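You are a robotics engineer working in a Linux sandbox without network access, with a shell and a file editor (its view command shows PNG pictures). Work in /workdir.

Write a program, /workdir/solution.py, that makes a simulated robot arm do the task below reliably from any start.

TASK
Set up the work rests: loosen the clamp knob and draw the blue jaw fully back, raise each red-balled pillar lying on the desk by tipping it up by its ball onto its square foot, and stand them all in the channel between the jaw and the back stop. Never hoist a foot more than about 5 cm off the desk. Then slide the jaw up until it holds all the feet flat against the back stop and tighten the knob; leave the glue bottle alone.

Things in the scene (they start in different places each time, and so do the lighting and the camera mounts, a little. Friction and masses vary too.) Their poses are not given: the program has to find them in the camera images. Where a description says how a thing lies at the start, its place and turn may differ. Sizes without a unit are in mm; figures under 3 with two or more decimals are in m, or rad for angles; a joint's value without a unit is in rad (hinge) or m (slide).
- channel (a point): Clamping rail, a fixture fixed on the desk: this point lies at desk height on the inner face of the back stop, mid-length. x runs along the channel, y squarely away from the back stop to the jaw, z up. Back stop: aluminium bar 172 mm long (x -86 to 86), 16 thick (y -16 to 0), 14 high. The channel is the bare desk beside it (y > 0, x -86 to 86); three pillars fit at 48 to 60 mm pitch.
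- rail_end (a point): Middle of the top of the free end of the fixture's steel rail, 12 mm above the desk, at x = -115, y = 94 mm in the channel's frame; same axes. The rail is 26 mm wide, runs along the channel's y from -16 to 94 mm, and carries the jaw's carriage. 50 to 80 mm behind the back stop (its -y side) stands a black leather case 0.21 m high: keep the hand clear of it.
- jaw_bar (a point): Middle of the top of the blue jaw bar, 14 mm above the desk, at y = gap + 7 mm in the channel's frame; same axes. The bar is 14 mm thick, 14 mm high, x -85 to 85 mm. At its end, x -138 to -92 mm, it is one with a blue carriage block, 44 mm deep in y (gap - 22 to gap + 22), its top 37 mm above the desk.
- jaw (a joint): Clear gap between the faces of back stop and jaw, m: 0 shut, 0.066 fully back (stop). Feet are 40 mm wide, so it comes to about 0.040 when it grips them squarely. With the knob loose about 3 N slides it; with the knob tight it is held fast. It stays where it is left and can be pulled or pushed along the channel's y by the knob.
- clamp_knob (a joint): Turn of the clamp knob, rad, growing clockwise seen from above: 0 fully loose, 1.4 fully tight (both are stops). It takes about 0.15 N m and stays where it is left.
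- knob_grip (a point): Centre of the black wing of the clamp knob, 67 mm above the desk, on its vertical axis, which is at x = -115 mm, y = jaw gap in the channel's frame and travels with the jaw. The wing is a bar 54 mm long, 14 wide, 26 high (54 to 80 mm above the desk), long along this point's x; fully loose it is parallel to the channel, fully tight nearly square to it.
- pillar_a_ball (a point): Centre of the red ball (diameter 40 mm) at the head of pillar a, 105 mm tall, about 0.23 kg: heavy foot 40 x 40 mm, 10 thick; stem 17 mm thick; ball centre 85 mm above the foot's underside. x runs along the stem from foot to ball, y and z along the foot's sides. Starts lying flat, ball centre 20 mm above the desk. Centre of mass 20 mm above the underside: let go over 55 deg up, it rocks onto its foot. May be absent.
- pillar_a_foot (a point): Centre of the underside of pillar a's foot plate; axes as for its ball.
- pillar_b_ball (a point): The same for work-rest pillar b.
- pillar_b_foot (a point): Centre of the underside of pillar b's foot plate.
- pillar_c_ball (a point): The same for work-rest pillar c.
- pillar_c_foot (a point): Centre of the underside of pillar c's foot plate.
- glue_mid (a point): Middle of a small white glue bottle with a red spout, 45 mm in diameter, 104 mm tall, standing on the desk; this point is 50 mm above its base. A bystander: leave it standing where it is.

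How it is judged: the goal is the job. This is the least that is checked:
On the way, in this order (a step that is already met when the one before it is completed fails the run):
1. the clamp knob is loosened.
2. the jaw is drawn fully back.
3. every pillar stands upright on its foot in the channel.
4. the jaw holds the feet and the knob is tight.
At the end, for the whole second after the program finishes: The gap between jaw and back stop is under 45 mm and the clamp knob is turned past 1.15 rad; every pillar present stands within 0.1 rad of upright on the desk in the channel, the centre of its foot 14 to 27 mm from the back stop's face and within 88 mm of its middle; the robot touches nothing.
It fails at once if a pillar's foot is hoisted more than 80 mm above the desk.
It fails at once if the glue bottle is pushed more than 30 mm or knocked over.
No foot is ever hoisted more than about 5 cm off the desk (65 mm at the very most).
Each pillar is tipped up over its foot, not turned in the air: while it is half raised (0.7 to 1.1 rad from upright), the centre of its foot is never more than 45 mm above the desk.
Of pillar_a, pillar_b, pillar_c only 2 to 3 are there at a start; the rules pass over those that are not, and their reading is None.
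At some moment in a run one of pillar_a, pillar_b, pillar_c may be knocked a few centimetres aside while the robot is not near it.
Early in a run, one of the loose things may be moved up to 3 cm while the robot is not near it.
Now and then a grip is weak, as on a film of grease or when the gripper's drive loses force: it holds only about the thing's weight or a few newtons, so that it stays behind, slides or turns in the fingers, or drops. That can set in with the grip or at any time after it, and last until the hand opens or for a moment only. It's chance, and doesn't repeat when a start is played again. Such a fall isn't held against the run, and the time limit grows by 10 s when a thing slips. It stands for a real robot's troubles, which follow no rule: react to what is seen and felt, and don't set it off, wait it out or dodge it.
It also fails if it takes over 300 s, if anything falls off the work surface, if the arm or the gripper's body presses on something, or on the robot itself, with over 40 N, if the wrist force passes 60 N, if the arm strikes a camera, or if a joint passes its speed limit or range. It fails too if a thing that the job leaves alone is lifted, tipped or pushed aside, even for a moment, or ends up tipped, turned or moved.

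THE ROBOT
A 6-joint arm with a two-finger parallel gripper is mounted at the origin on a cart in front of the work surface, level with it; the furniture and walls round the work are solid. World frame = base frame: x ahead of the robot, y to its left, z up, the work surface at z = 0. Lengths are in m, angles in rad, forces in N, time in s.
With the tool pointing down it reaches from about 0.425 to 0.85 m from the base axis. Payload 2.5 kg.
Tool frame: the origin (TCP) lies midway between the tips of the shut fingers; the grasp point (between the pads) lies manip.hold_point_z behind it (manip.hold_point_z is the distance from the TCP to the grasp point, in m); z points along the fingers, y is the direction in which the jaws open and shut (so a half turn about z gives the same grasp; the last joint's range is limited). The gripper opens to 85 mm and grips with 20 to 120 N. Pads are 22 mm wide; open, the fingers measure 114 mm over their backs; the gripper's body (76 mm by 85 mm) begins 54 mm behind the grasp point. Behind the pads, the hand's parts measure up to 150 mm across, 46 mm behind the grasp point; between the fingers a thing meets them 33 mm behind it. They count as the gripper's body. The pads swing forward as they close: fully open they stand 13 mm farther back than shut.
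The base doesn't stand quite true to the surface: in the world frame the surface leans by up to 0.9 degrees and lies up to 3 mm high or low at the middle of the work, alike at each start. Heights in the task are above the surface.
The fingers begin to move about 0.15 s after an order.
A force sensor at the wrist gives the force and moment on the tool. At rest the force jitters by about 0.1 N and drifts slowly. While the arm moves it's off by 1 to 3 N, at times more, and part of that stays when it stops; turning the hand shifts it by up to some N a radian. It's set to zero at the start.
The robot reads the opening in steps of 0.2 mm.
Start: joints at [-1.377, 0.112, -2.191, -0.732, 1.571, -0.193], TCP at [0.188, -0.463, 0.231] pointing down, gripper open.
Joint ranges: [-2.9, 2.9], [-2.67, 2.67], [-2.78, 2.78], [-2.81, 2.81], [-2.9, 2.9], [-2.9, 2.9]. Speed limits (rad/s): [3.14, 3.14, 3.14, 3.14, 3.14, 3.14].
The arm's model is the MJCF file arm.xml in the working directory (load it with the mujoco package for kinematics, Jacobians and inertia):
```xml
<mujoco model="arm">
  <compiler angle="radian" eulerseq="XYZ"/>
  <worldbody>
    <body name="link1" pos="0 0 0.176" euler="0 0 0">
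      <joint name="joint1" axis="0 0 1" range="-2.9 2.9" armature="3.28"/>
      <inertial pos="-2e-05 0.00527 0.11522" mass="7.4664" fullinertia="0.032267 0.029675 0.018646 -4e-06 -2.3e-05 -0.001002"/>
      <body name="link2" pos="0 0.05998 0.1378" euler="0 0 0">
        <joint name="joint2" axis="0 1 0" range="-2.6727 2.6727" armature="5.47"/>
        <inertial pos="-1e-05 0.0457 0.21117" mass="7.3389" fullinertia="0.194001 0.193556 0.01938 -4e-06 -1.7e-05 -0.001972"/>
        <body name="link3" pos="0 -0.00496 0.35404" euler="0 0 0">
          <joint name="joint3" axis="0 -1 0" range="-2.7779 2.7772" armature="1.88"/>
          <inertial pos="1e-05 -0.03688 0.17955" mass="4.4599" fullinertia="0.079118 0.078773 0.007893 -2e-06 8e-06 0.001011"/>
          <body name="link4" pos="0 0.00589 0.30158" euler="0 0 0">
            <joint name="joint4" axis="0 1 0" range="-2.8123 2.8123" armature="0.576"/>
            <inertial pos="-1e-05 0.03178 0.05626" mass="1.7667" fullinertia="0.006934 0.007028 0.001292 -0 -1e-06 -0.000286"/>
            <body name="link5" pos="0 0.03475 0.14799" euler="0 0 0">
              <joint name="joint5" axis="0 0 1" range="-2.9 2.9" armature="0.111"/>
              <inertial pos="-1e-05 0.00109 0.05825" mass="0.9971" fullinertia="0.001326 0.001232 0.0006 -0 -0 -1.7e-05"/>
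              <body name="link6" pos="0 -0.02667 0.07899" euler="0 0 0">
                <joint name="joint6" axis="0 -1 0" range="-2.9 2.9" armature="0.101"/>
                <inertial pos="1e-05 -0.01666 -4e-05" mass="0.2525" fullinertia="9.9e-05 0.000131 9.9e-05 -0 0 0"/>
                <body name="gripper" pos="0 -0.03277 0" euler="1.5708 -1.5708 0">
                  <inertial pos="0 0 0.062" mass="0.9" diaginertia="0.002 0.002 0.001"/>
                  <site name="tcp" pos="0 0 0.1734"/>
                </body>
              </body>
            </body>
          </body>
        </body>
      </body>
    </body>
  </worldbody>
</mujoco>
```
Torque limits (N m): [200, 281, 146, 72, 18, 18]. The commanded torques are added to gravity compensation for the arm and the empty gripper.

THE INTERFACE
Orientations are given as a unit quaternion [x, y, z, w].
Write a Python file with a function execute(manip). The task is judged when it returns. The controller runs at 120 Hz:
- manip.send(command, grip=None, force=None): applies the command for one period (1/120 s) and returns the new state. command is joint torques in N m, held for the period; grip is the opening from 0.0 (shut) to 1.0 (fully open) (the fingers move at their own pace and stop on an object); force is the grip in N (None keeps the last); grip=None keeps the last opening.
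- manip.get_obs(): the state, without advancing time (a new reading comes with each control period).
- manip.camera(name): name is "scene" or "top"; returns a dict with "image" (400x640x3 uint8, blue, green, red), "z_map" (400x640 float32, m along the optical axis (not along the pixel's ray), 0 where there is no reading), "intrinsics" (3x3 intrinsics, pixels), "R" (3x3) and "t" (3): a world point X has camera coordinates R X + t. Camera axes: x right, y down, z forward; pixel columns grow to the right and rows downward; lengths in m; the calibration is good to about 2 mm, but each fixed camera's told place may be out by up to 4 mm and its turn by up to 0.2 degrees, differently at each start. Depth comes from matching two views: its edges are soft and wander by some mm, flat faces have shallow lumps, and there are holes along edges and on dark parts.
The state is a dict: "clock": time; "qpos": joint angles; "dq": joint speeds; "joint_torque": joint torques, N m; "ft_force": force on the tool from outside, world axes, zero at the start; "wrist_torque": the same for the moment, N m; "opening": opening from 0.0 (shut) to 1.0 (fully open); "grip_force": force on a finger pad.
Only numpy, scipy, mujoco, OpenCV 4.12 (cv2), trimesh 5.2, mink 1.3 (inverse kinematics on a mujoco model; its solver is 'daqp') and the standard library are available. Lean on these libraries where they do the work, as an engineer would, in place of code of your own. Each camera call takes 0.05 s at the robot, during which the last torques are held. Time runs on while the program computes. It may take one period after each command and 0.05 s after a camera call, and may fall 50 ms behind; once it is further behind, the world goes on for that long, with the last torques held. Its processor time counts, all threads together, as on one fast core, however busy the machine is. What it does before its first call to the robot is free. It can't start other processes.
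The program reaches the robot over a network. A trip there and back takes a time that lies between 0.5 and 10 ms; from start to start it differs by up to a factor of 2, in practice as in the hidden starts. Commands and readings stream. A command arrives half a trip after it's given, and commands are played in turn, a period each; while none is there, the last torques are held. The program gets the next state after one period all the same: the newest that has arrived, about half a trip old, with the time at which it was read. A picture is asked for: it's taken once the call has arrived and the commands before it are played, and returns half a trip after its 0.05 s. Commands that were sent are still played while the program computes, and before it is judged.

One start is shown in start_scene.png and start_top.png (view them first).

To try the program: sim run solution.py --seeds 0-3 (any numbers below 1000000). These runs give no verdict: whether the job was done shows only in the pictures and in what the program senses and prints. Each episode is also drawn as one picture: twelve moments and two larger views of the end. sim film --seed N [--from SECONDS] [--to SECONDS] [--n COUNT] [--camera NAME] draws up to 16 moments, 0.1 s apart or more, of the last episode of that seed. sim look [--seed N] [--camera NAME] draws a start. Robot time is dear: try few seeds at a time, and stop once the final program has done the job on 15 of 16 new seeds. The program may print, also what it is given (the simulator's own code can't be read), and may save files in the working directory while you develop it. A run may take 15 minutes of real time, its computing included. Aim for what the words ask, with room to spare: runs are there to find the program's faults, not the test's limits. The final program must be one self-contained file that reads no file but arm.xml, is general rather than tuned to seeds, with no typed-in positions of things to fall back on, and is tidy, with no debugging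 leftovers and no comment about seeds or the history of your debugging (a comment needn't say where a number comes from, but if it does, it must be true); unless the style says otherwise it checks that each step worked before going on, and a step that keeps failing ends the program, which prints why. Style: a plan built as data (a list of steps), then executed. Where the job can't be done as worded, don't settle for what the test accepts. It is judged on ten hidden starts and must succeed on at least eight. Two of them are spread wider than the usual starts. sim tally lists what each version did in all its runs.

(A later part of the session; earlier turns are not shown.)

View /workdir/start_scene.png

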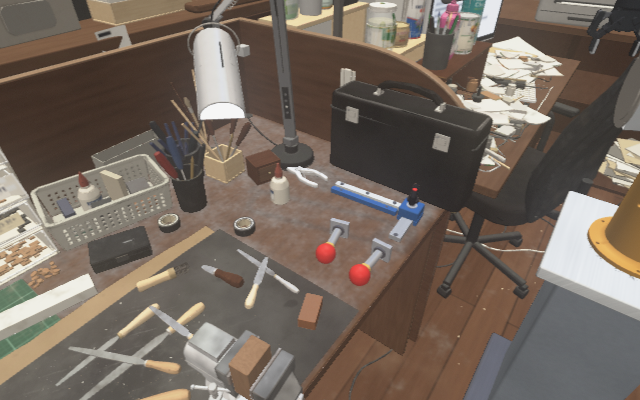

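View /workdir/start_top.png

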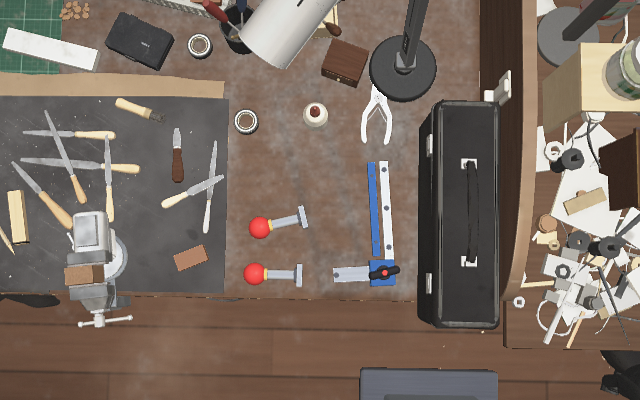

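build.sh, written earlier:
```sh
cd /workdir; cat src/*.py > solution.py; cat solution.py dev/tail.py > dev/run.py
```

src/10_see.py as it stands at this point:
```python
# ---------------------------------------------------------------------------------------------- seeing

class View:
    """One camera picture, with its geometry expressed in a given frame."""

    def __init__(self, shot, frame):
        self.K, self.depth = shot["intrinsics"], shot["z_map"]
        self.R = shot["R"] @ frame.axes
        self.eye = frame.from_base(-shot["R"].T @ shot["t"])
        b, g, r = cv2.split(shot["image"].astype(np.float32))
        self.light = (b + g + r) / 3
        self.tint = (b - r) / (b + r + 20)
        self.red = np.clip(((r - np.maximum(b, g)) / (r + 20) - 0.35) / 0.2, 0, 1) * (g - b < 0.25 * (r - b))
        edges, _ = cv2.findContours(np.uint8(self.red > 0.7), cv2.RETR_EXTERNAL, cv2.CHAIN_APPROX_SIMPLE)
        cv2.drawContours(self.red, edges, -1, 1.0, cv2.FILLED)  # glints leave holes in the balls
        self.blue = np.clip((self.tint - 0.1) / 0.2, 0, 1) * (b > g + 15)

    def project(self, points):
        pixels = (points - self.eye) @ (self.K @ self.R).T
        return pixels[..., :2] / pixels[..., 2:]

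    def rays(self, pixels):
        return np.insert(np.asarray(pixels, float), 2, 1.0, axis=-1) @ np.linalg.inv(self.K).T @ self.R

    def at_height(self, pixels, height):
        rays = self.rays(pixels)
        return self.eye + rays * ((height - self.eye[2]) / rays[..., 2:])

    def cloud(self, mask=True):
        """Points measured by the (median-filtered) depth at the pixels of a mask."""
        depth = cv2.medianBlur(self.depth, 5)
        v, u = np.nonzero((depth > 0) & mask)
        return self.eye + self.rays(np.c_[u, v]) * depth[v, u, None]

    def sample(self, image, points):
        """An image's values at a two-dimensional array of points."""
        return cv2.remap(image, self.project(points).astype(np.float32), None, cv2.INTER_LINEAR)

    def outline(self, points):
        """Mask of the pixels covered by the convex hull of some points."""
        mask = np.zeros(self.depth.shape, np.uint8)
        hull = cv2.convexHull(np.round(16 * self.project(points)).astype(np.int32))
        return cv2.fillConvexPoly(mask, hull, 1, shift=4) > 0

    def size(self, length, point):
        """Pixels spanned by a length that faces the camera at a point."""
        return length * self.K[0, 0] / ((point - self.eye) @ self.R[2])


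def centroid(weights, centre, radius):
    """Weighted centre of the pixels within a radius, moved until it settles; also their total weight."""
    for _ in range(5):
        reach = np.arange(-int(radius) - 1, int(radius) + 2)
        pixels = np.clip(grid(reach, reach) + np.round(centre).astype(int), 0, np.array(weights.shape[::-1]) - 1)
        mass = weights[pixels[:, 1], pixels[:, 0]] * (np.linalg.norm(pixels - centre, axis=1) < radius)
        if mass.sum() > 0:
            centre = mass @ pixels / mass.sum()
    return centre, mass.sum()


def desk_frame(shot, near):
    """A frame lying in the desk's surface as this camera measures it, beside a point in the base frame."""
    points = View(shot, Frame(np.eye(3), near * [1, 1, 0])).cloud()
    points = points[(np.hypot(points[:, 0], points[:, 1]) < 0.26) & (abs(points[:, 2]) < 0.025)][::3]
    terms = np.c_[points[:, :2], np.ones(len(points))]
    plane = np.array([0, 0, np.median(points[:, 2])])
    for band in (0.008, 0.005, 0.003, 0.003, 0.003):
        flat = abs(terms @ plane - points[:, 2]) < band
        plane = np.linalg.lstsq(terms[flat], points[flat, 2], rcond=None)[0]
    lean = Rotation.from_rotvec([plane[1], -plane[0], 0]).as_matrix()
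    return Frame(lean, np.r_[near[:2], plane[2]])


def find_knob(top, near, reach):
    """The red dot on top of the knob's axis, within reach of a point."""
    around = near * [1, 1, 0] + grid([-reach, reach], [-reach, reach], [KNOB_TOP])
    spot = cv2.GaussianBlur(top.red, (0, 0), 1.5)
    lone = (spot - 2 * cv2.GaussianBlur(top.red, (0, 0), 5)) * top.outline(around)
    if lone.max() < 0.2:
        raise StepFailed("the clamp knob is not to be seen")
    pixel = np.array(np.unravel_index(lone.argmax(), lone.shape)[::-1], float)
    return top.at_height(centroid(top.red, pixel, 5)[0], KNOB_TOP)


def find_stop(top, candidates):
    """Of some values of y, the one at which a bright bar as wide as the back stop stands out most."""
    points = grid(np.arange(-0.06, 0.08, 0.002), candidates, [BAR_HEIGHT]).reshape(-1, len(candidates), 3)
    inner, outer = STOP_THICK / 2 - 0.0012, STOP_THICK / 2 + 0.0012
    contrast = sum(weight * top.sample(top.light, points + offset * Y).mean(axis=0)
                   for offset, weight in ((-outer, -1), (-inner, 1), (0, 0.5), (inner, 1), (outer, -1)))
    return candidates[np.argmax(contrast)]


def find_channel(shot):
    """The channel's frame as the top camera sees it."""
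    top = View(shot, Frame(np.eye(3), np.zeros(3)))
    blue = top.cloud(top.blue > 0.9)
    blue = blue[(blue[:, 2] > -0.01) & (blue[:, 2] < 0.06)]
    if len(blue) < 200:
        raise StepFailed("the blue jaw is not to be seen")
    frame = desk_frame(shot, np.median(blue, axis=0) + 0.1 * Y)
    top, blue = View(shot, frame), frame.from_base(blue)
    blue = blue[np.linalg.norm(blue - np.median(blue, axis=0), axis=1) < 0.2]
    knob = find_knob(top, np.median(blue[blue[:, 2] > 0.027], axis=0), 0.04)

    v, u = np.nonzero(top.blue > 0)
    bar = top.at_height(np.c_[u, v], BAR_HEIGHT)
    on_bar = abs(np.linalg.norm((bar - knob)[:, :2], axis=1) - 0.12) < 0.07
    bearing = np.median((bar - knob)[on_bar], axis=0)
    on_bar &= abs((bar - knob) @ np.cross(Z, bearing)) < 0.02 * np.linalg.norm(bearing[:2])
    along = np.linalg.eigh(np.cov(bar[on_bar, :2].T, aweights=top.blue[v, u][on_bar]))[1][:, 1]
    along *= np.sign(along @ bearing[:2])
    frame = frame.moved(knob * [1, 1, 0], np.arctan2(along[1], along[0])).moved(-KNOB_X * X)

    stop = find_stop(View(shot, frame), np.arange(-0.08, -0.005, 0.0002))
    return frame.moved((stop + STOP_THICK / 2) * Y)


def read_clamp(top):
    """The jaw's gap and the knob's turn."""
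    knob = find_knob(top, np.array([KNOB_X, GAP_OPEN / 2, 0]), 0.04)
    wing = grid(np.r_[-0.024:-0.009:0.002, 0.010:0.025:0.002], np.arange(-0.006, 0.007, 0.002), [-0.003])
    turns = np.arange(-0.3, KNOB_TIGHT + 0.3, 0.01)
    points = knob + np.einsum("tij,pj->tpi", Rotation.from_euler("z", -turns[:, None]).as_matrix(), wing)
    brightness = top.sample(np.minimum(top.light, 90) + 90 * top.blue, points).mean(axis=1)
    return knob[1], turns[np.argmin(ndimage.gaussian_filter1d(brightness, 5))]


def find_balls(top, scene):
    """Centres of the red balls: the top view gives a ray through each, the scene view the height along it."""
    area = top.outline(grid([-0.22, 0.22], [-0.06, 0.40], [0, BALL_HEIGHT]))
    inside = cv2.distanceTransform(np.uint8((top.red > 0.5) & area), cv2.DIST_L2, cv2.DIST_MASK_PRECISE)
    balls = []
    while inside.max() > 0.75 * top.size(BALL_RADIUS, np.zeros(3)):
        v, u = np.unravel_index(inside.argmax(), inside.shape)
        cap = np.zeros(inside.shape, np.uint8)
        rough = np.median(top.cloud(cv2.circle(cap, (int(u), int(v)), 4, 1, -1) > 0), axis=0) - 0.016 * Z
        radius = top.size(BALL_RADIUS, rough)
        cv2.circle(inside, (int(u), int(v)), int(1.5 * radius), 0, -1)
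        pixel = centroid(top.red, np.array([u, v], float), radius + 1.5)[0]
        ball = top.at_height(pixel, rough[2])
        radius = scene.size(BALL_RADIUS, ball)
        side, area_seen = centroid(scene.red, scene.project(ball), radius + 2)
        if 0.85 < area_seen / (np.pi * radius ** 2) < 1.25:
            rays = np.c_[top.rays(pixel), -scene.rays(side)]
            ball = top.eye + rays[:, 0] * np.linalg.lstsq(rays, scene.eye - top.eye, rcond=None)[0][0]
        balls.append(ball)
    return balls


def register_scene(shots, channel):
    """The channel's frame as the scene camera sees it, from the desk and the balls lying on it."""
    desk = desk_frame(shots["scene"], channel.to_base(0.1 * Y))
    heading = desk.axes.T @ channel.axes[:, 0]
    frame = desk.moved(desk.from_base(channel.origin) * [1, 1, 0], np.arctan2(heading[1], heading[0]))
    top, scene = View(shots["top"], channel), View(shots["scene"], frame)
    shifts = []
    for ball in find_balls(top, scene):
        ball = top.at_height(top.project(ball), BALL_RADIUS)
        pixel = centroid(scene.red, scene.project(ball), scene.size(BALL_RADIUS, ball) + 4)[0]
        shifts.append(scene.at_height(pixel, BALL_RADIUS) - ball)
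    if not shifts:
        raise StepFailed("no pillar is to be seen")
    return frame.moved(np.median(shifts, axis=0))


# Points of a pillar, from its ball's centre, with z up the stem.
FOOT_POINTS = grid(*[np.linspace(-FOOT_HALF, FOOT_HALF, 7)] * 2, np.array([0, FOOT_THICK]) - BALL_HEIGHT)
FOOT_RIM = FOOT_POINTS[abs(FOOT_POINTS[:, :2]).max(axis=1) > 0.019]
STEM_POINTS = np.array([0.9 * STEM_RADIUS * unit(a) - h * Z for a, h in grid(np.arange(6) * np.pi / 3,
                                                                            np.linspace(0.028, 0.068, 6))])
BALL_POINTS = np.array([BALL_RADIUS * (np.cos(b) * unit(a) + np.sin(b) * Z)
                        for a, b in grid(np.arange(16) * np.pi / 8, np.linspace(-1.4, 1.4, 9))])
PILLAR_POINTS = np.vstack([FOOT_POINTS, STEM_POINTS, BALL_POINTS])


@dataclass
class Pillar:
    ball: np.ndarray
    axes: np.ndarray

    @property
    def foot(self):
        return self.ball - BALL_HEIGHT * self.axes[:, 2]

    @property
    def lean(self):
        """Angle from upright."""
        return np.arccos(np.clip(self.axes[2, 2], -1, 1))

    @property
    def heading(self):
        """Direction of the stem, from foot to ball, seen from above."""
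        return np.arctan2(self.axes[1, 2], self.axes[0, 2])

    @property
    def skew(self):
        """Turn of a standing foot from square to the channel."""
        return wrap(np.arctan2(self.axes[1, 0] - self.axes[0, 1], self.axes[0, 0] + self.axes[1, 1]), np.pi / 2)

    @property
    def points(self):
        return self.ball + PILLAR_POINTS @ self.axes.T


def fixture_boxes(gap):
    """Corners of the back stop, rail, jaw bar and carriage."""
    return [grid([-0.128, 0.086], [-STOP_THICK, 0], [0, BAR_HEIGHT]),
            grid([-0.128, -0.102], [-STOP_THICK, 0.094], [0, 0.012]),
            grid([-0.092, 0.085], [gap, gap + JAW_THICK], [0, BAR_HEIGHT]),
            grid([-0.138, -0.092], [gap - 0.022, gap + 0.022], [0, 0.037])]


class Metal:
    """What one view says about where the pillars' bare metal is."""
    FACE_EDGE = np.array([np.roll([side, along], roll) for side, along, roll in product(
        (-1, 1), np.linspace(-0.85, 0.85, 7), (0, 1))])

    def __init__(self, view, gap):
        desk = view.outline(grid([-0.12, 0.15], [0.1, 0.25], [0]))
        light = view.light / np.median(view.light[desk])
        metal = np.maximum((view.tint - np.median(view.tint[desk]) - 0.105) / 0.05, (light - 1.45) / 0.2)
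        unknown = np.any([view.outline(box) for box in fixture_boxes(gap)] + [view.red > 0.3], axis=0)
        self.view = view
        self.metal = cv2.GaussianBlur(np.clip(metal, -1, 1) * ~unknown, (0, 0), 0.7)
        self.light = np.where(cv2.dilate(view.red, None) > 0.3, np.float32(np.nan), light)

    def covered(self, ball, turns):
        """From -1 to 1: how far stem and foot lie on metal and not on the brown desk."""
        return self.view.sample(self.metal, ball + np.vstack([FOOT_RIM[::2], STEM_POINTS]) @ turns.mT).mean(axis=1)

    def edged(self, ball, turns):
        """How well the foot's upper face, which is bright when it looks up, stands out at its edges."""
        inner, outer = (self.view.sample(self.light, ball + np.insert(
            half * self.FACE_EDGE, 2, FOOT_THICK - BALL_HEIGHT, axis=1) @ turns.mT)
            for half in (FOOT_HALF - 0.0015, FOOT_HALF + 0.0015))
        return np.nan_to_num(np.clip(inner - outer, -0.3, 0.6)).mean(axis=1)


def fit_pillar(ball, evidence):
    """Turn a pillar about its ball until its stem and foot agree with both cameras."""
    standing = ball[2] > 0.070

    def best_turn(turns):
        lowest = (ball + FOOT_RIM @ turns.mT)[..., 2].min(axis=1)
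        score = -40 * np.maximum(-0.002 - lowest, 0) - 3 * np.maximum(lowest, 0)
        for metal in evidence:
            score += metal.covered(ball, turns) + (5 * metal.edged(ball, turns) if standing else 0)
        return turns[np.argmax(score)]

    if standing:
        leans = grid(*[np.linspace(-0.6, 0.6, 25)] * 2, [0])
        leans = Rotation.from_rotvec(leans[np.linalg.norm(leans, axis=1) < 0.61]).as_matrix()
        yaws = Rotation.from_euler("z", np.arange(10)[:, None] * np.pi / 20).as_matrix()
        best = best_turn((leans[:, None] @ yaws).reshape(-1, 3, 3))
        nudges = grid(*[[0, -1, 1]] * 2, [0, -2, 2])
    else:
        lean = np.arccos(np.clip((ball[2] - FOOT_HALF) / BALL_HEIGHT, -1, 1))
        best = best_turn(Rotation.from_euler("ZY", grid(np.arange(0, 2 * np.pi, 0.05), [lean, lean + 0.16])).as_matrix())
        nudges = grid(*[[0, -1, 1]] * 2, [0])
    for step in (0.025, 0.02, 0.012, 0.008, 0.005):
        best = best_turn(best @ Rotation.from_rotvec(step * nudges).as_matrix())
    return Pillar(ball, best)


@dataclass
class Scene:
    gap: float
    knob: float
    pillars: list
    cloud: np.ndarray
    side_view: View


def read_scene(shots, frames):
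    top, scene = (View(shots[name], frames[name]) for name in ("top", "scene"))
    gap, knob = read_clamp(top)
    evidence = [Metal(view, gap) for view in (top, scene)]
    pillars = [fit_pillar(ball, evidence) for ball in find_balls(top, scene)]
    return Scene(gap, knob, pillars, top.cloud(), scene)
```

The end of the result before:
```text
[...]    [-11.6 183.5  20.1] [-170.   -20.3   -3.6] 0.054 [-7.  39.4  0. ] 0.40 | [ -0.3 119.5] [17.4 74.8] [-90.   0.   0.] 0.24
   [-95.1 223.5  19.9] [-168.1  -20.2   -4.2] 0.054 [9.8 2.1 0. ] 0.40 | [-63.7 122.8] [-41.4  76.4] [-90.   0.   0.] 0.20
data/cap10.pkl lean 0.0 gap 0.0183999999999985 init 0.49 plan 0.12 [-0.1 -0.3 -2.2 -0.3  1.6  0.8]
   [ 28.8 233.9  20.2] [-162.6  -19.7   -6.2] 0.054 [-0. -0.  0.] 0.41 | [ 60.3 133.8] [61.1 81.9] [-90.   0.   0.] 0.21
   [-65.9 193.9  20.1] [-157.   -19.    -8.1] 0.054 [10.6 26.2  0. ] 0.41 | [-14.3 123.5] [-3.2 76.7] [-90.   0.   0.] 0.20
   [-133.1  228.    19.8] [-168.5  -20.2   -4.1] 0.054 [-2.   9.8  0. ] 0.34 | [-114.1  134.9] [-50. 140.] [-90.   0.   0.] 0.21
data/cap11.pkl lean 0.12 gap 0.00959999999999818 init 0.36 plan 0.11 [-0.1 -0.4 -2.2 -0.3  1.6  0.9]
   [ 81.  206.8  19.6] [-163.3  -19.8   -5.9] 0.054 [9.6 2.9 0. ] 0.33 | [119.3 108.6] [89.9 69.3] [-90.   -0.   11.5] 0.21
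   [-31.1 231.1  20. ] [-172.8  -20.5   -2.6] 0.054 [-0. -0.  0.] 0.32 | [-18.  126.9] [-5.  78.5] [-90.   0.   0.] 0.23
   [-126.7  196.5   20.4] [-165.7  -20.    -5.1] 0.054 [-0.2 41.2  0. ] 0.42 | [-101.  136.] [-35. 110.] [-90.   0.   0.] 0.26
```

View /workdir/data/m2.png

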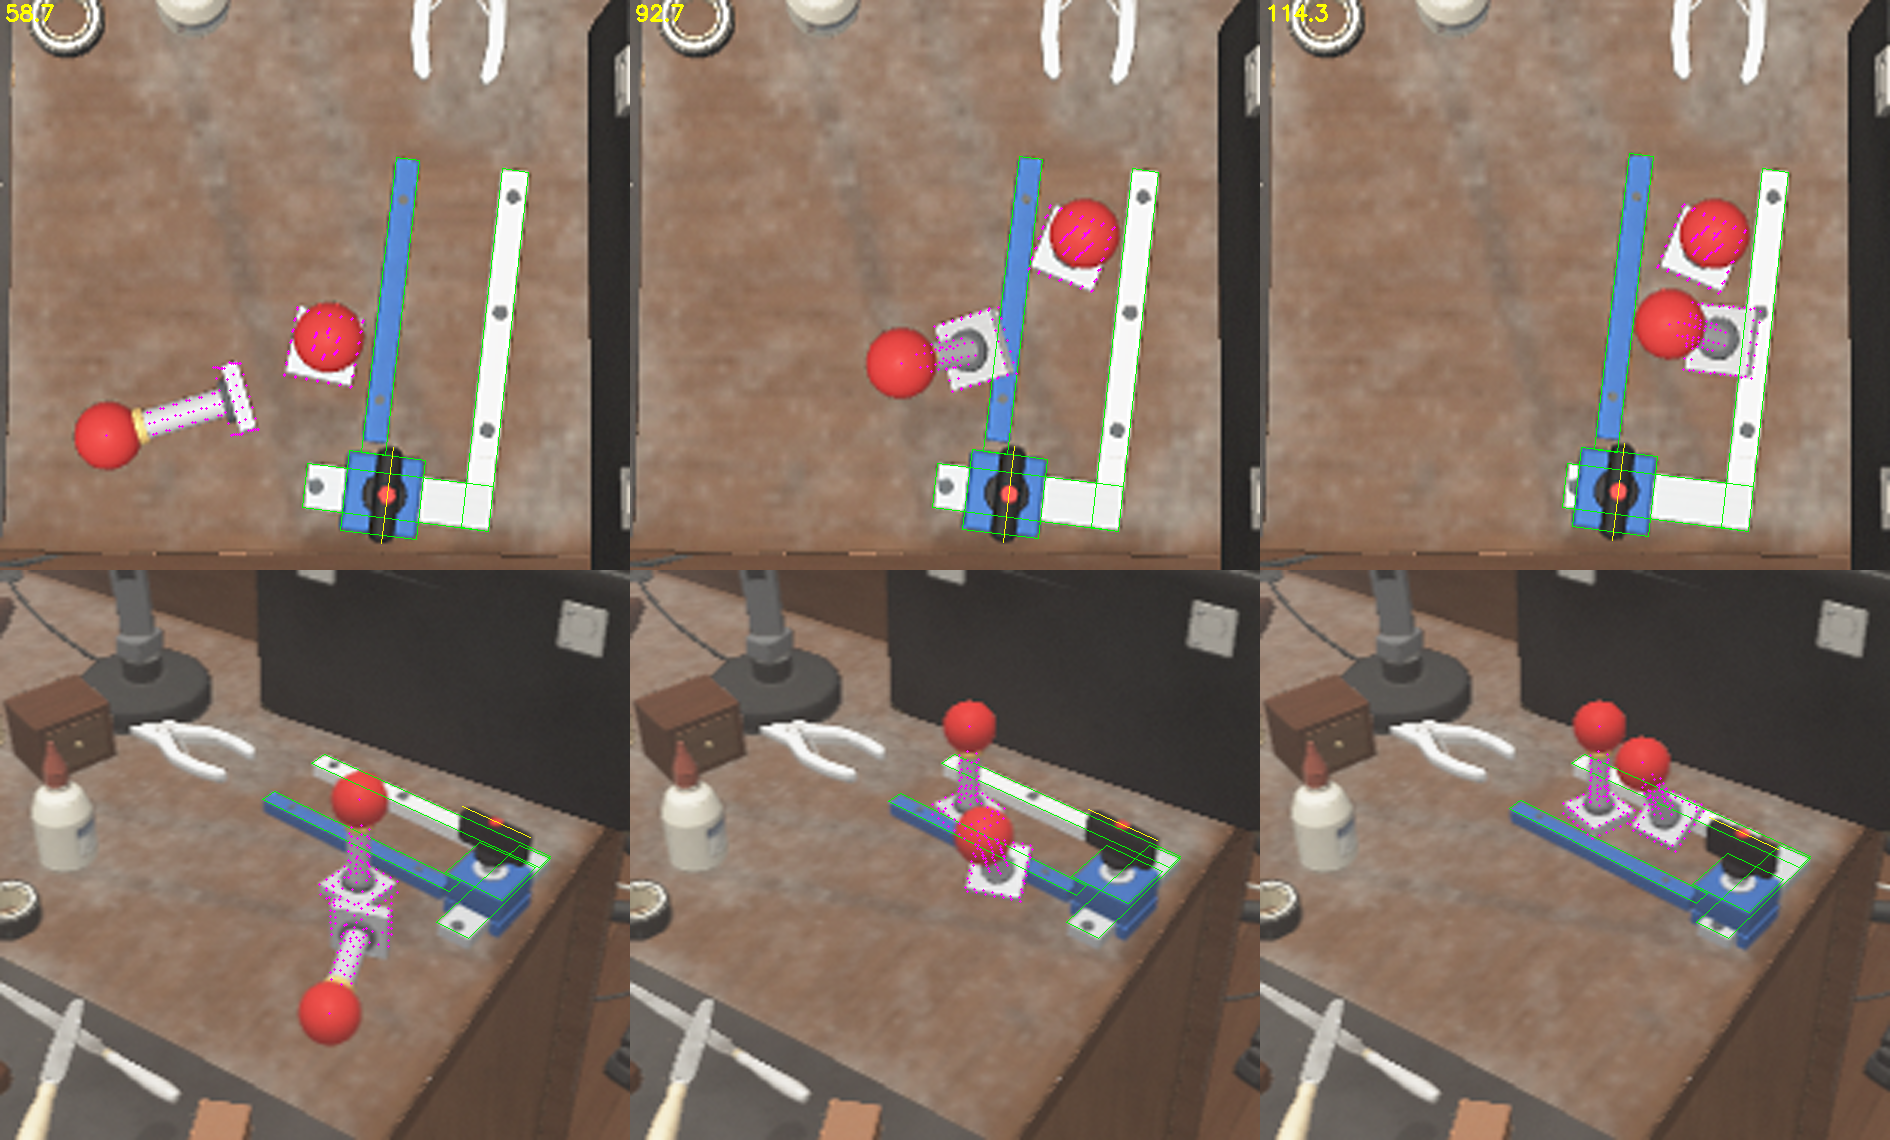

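```bash
cd /workdir; sed -i 's/- 3 \* np.maximum(lowest, 0)/- 15 * np.maximum(lowest, 0)/' src/10_see.py; sh build.sh; time sim run dev/run.py --seeds 0,5,8
```

```text
seed 0: ran (109.24 s, 1.59 s of it while the program computed)
  peaks (forces smoothed over 0.04 s; joint_speed as a share of its limit): {'wrist_N': 20.52, 'joint_speed': 0.65}
  printed:
       see gap 25.2 knob 1.41 [ -3.  159.9  20.2] h104 l90 s14| [-100.9  213.1   19.7] h114 l89 s24|
       see gap 25.2 knob 1.41 [ -3.  159.9  20.2] h104 l89 s14| [-100.9  213.1   19.7] h114 l89 s24|
      3.8 s  loosen the knob
       room 23.9 cost 0.0 between the knob and the case
       felt top of the knob -1.7
       felt side of the wing -0.8
     14.1 s  draw the jaw back
       slid to 65.9
       felt jaw fully back -0.1
       see gap 65.7 knob -0.01 [  4.6 166.9  20.2] h99 l88 s9| [-100.9  213.1   19.7] h114 l89 s24|
     20.4 s  tip up pillar 1
       room 16.4 cost 0.2 for the fingers round the ball
       tip lean [-171.5  -20.4   -3.1] drag [-8.9 59.3  0. ]
       see gap 65.6 knob -0.01 [ 12.7 115.7  85.1] h-16 l1 s8| [-100.9  213.1   19.7] h114 l89 s24|
     33.7 s  stand pillar 1 in the channel
       room 14.3 cost 0.0 for the hand at the pillar or at its place
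       see gap 65.6 knob -0.01 [34.9 29.3 86.1] h1 l0 s1| [-100.9  213.1   19.7] h114 l89 s24|
     45.0 s  tip up pillar 2
       room 64.5 cost 0.2 for the fingers round the ball
       tip lean [-156.2  -18.9   -8.3] drag [-4.   9.1  0. ]
       see gap 65.7 knob -0.01 [-31.7  31.3  85.9] h-19 l1 s0| [-60.8 121.5  85.2] h-17 l1 s23|
     57.4 s  stand pillar 1 in the channel
       room 14.3 cost 0.0 for the hand at the pillar or at its place
       see gap 65.6 knob -0.01 [34.5 29.7 86.1] h-52 l1 s1| [-60.8 121.5  85. ] h-17 l1 s23|
     68.4 s  stand pillar 2 in the channel
       room 22.5 cost 0.0 for the hand at the pillar or at its place
       see gap 65.6 knob -0.01 [34.5 29.7 86. ] h-39 l1 s1| [-19.4  29.   86.1] h-19 l1 s-1|
     79.8 s  slide the jaw up to the feet
       slid to 39.4
     87.8 s  draw the jaw back
       slid to 66.2
       felt jaw fully back 0.2
       see gap 65.6 knob -0.01 [34.7 20.3 86.5] h1 l0 s1| [-19.5  20.1  86.2] h-38 l0 s-1|
     93.7 s  slide the jaw up to the feet
       slid to 39.2
    101.7 s  tighten the knob
       see gap 39.6 knob 1.41 [34.7 20.3 86.5] h28 l1 s0| [-19.5  20.1  86.2] h21 l0 s-1|
    Done: 2 pillars clamped, gap 39.6 mm, knob at 1.41 rad.
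    log /workdir/data/run_2211523.pkl
seed 5: ran (135.16 s, 2.35 s of it while the program computed)
  peaks (forces smoothed over 0.04 s; joint_speed as a share of its limit): {'wrist_N': 20.44, 'joint_speed': 0.61}
  printed:
       see gap 7.4 knob 1.34 [ 60.3 164.8  20. ] h103 l89 s13| [-18.4 179.2  20. ] h112 l89 s22| [-136.9  191.8   20.7] h110 l88 s20|
       see gap 7.4 knob 1.34 [ 60.3 164.8  20. ] h103 l89 s13| [-18.4 179.2  20. ] h112 l89 s22| [-136.9  191.8   20.7] h110 l88 s20|
      3.8 s  loosen the knob
       room 23.9 cost 0.0 between the knob and the case
       felt top of the knob -3.6
       felt side of the wing 0.2
     14.2 s  draw the jaw back
       slid to 64.5
       felt jaw fully back -1.5
       see gap 66.0 knob -0.02 [ 62.8 167.2  19.8] h101 l89 s11| [-18.4 179.2  20. ] h112 l90 s22| [-136.9  191.8   20.7] h110 l90 s20|
     21.1 s  tip up pillar 1
       room 19.1 cost 0.2 for the fingers round the ball
       tip lean [-168.5  -20.2   -4.1] drag [-11.9  58.8   0. ]
       see gap 65.9 knob -0.01 [ 71.5 119.4  84.7] h-112 l1 s10| [-18.4 179.2  20. ] h112 l90 s22| [-136.9  191.8   20.7] h110 l90 s20|
     34.5 s  stand pillar 1 in the channel
       room 20.1 cost 0.0 for the hand at the pillar or at its place
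       see gap 65.9 knob -0.01 [61.5 29.9 86.3] h-127 l1 s1| [-18.4 179.2  20. ] h112 l90 s22| [-136.9  191.8   20.7] h110 l90 s20|
     46.0 s  tip up pillar 2
       room 49.3 cost 0.2 for the fingers round the ball
       tip lean [-158.3  -19.2   -7.6] drag [-5.5 40.9  0. ]
       see gap 65.9 knob -0.01 [61.5 29.9 86.3] h-90 l0 s1| [ 14.8 121.6  85.3] h-68 l0 s21| [-136.9  191.8   20.7] h110 l90 s20|
     59.0 s  stand pillar 2 in the channel
       room 30.8 cost 0.0 for the hand at the pillar or at its place
       see gap 65.9 knob -0.01 [70.8 21.7 86.4] h-153 l1 s-0| [ 7.6 29.8 86.3] h-139 l0 s1| [-136.9  191.8   20.7] h110 l90 s20|
     70.3 s  stand pillar 1 in the channel
       room 20.1 cost 0.0 for the hand at the pillar or at its place
       see gap 65.9 knob -0.01 [62.  29.7 86.4] h-153 l1 s1| [ 7.6 29.8 86.3] h-139 l0 s1| [-136.9  191.8   20.7] h110 l90 s20|
     80.9 s  tip up pillar 3
       room 46.4 cost 0.2 for the fingers round the ball
       tip lean [-159.7  -19.3   -7.2] drag [17.7 38.5  0. ]
       see gap 65.9 knob -0.02 [62.  29.7 86.4] h-154 l1 s1| [ 7.6 29.8 86.3] h-139 l0 s1| [-81.7 130.7  85.4] h-15 l0 s21|
     93.9 s  stand pillar 3 in the channel
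       room 20.9 cost 0.0 for the hand at the pillar or at its place
       see gap 66.0 knob -0.02 [62.  29.7 86.4] h-154 l1 s1| [ 7.6 29.8 86.3] h-139 l0 s1| [-46.9  29.5  86.6] h-92 l1 s4|
    105.3 s  slide the jaw up to the feet
       slid to 39.3
    113.5 s  draw the jaw back
       slid to 66.1
       felt jaw fully back 0.1
       see gap 66.0 knob -0.02 [62.2 20.5 86.4] h-119 l1 s0| [ 7.6 20.5 86.7] h-93 l1 s-2| [-46.8  20.4  86.9] h-125 l1 s0|
    119.3 s  slide the jaw up to the feet
       slid to 39.2
    127.4 s  tighten the knob
       see gap 39.9 knob 1.41 [62.2 20.5 86.4] h-89 l1 s2| [ 7.6 20.5 86.8] h-93 l1 s-3| [-46.8  20.4  86.9] h-92 l1 s0|
    Done: 3 pillars clamped, gap 39.9 mm, knob at 1.41 rad.
    log /workdir/data/run_2212015.pkl
seed 8: ran (126.92 s, 2.12 s of it while the program computed)
  peaks (forces smoothed over 0.04 s; joint_speed as a share of its limit): {'wrist_N': 20.37, 'joint_speed': 0.63}
  printed:
       see gap 27.0 knob 1.35 [111.8 153.8  20.4] h88 l89 s-2| [ 49.3 208.7  19.8] h78 l89 s-12| [-31.8 212.1  20. ] h95 l89 s5|
       see gap 27.0 knob 1.35 [111.8 153.8  20.4] h88 l89 s-2| [ 49.3 208.7  19.8] h78 l89 s-12| [-31.8 212.1  20.1] h95 l89 s5|
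      3.8 s  loosen the knob
       room 11.9 cost 0.0 between the knob and the case
       felt top of the knob -0.2
       felt side of the wing -1.2
     13.9 s  draw the jaw back
       slid to 69.3
       felt jaw fully back 3.3
       see gap 66.1 knob 0.01 [111.9 153.8  20.3] h88 l89 s-2| [ 49.3 208.7  19.8] h78 l89 s-12| [-25.  290.1  22.8] h99 l87 s9|
     20.5 s  tip up pillar 1
       room 23.9 cost 0.2 for the fingers round the ball
       tip lean [ -2.3 -20.6   0.8] drag [20.8 19.2  0. ]
       see gap 66.1 knob 0.01 [127.5  57.4  86. ] h-2 l1 s-6| [ 49.3 208.7  19.8] h78 l89 s-12| [-25.  290.1  22.8] h99 l87 s9|
     35.1 s  stand pillar 1 in the channel
       room 23.9 cost 2.0 for the hand at the pillar or at its place
       see gap 66.1 knob 0.01 [61.1 30.9 86. ] h-46 l1 s-1| [ 49.3 208.7  19.9] h78 l89 s-12| [-25.  290.1  22.8] h99 l87 s9|
     46.4 s  tip up pillar 2
       room 2.4 cost 0.2 for the fingers round the ball
       tip lean [-11.8 -20.2   4.2] drag [13.9 17.5  0. ]
       see gap 66.2 knob 0.01 [61.1 30.9 85.9] h-46 l1 s-1| [ 39.9 115.5  85.4] h-54 l1 s-11| [-25.  290.1  22.8] h99 l87 s9|
     60.4 s  stand pillar 2 in the channel
       room 25.9 cost 0.0 for the hand at the pillar or at its place
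       see gap 66.1 knob 0.01 [61.1 30.9 86. ] h0 l0 s1| [ 7.8 30.4 85.7] h-24 l1 s-1| [-25.  290.1  22.8] h99 l87 s9|
     71.8 s  tip up pillar 3
       room 15.4 cost 0.2 for the fingers round the ball
       tip lean [-171.2  -20.4   -3.2] drag [ 1.5 -9.9  0. ]
       see gap 66.2 knob 0.01 [61.1 30.9 85.9] h0 l0 s1| [ 7.8 30.4 85.6] h-45 l0 s-0| [ -6.6 170.6  85.1] h-43 l1 s7|
     84.8 s  stand pillar 3 in the channel
       room 22.5 cost 0.0 for the hand at the pillar or at its place
       see gap 66.1 knob 0.01 [61.1 30.9 85.9] h0 l0 s1| [ 7.8 30.4 85.6] h-24 l1 s-1| [-46.5  30.1  85.4] h-73 l0 s-2|
     96.8 s  slide the jaw up to the feet
       slid to 39.4
    105.0 s  draw the jaw back
       slid to 66.1
       felt jaw fully back 0.1
       see gap 66.1 knob 0.02 [61.1 20.4 86. ] h-44 l1 s1| [ 8.  20.6 86. ] h-35 l0 s-1| [-46.5  20.3  85.8] h-62 l1 s-1|
    111.0 s  slide the jaw up to the feet
       slid to 39.2
    119.3 s  tighten the knob
       see gap 40.1 knob 1.41 [61.1 20.4 86. ] h-25 l1 s-2| [ 8.  20.6 86. ] h-1 l0 s-1| [-46.5  20.3  85.8] h-32 l1 s-1|
    Done: 3 pillars clamped, gap 40.1 mm, knob at 1.41 rad.
    log /workdir/data/run_2211875.pkl
seed 0 drawn, picture: /workdir/pics/film_21_0.png
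seed 5 drawn, picture: /workdir/pics/film_21_5.png
seed 8 drawn, picture: /workdir/pics/film_21_8.png
3 run

real	4m21.470s
user	0m0.046s
sys	0m0.014s
```

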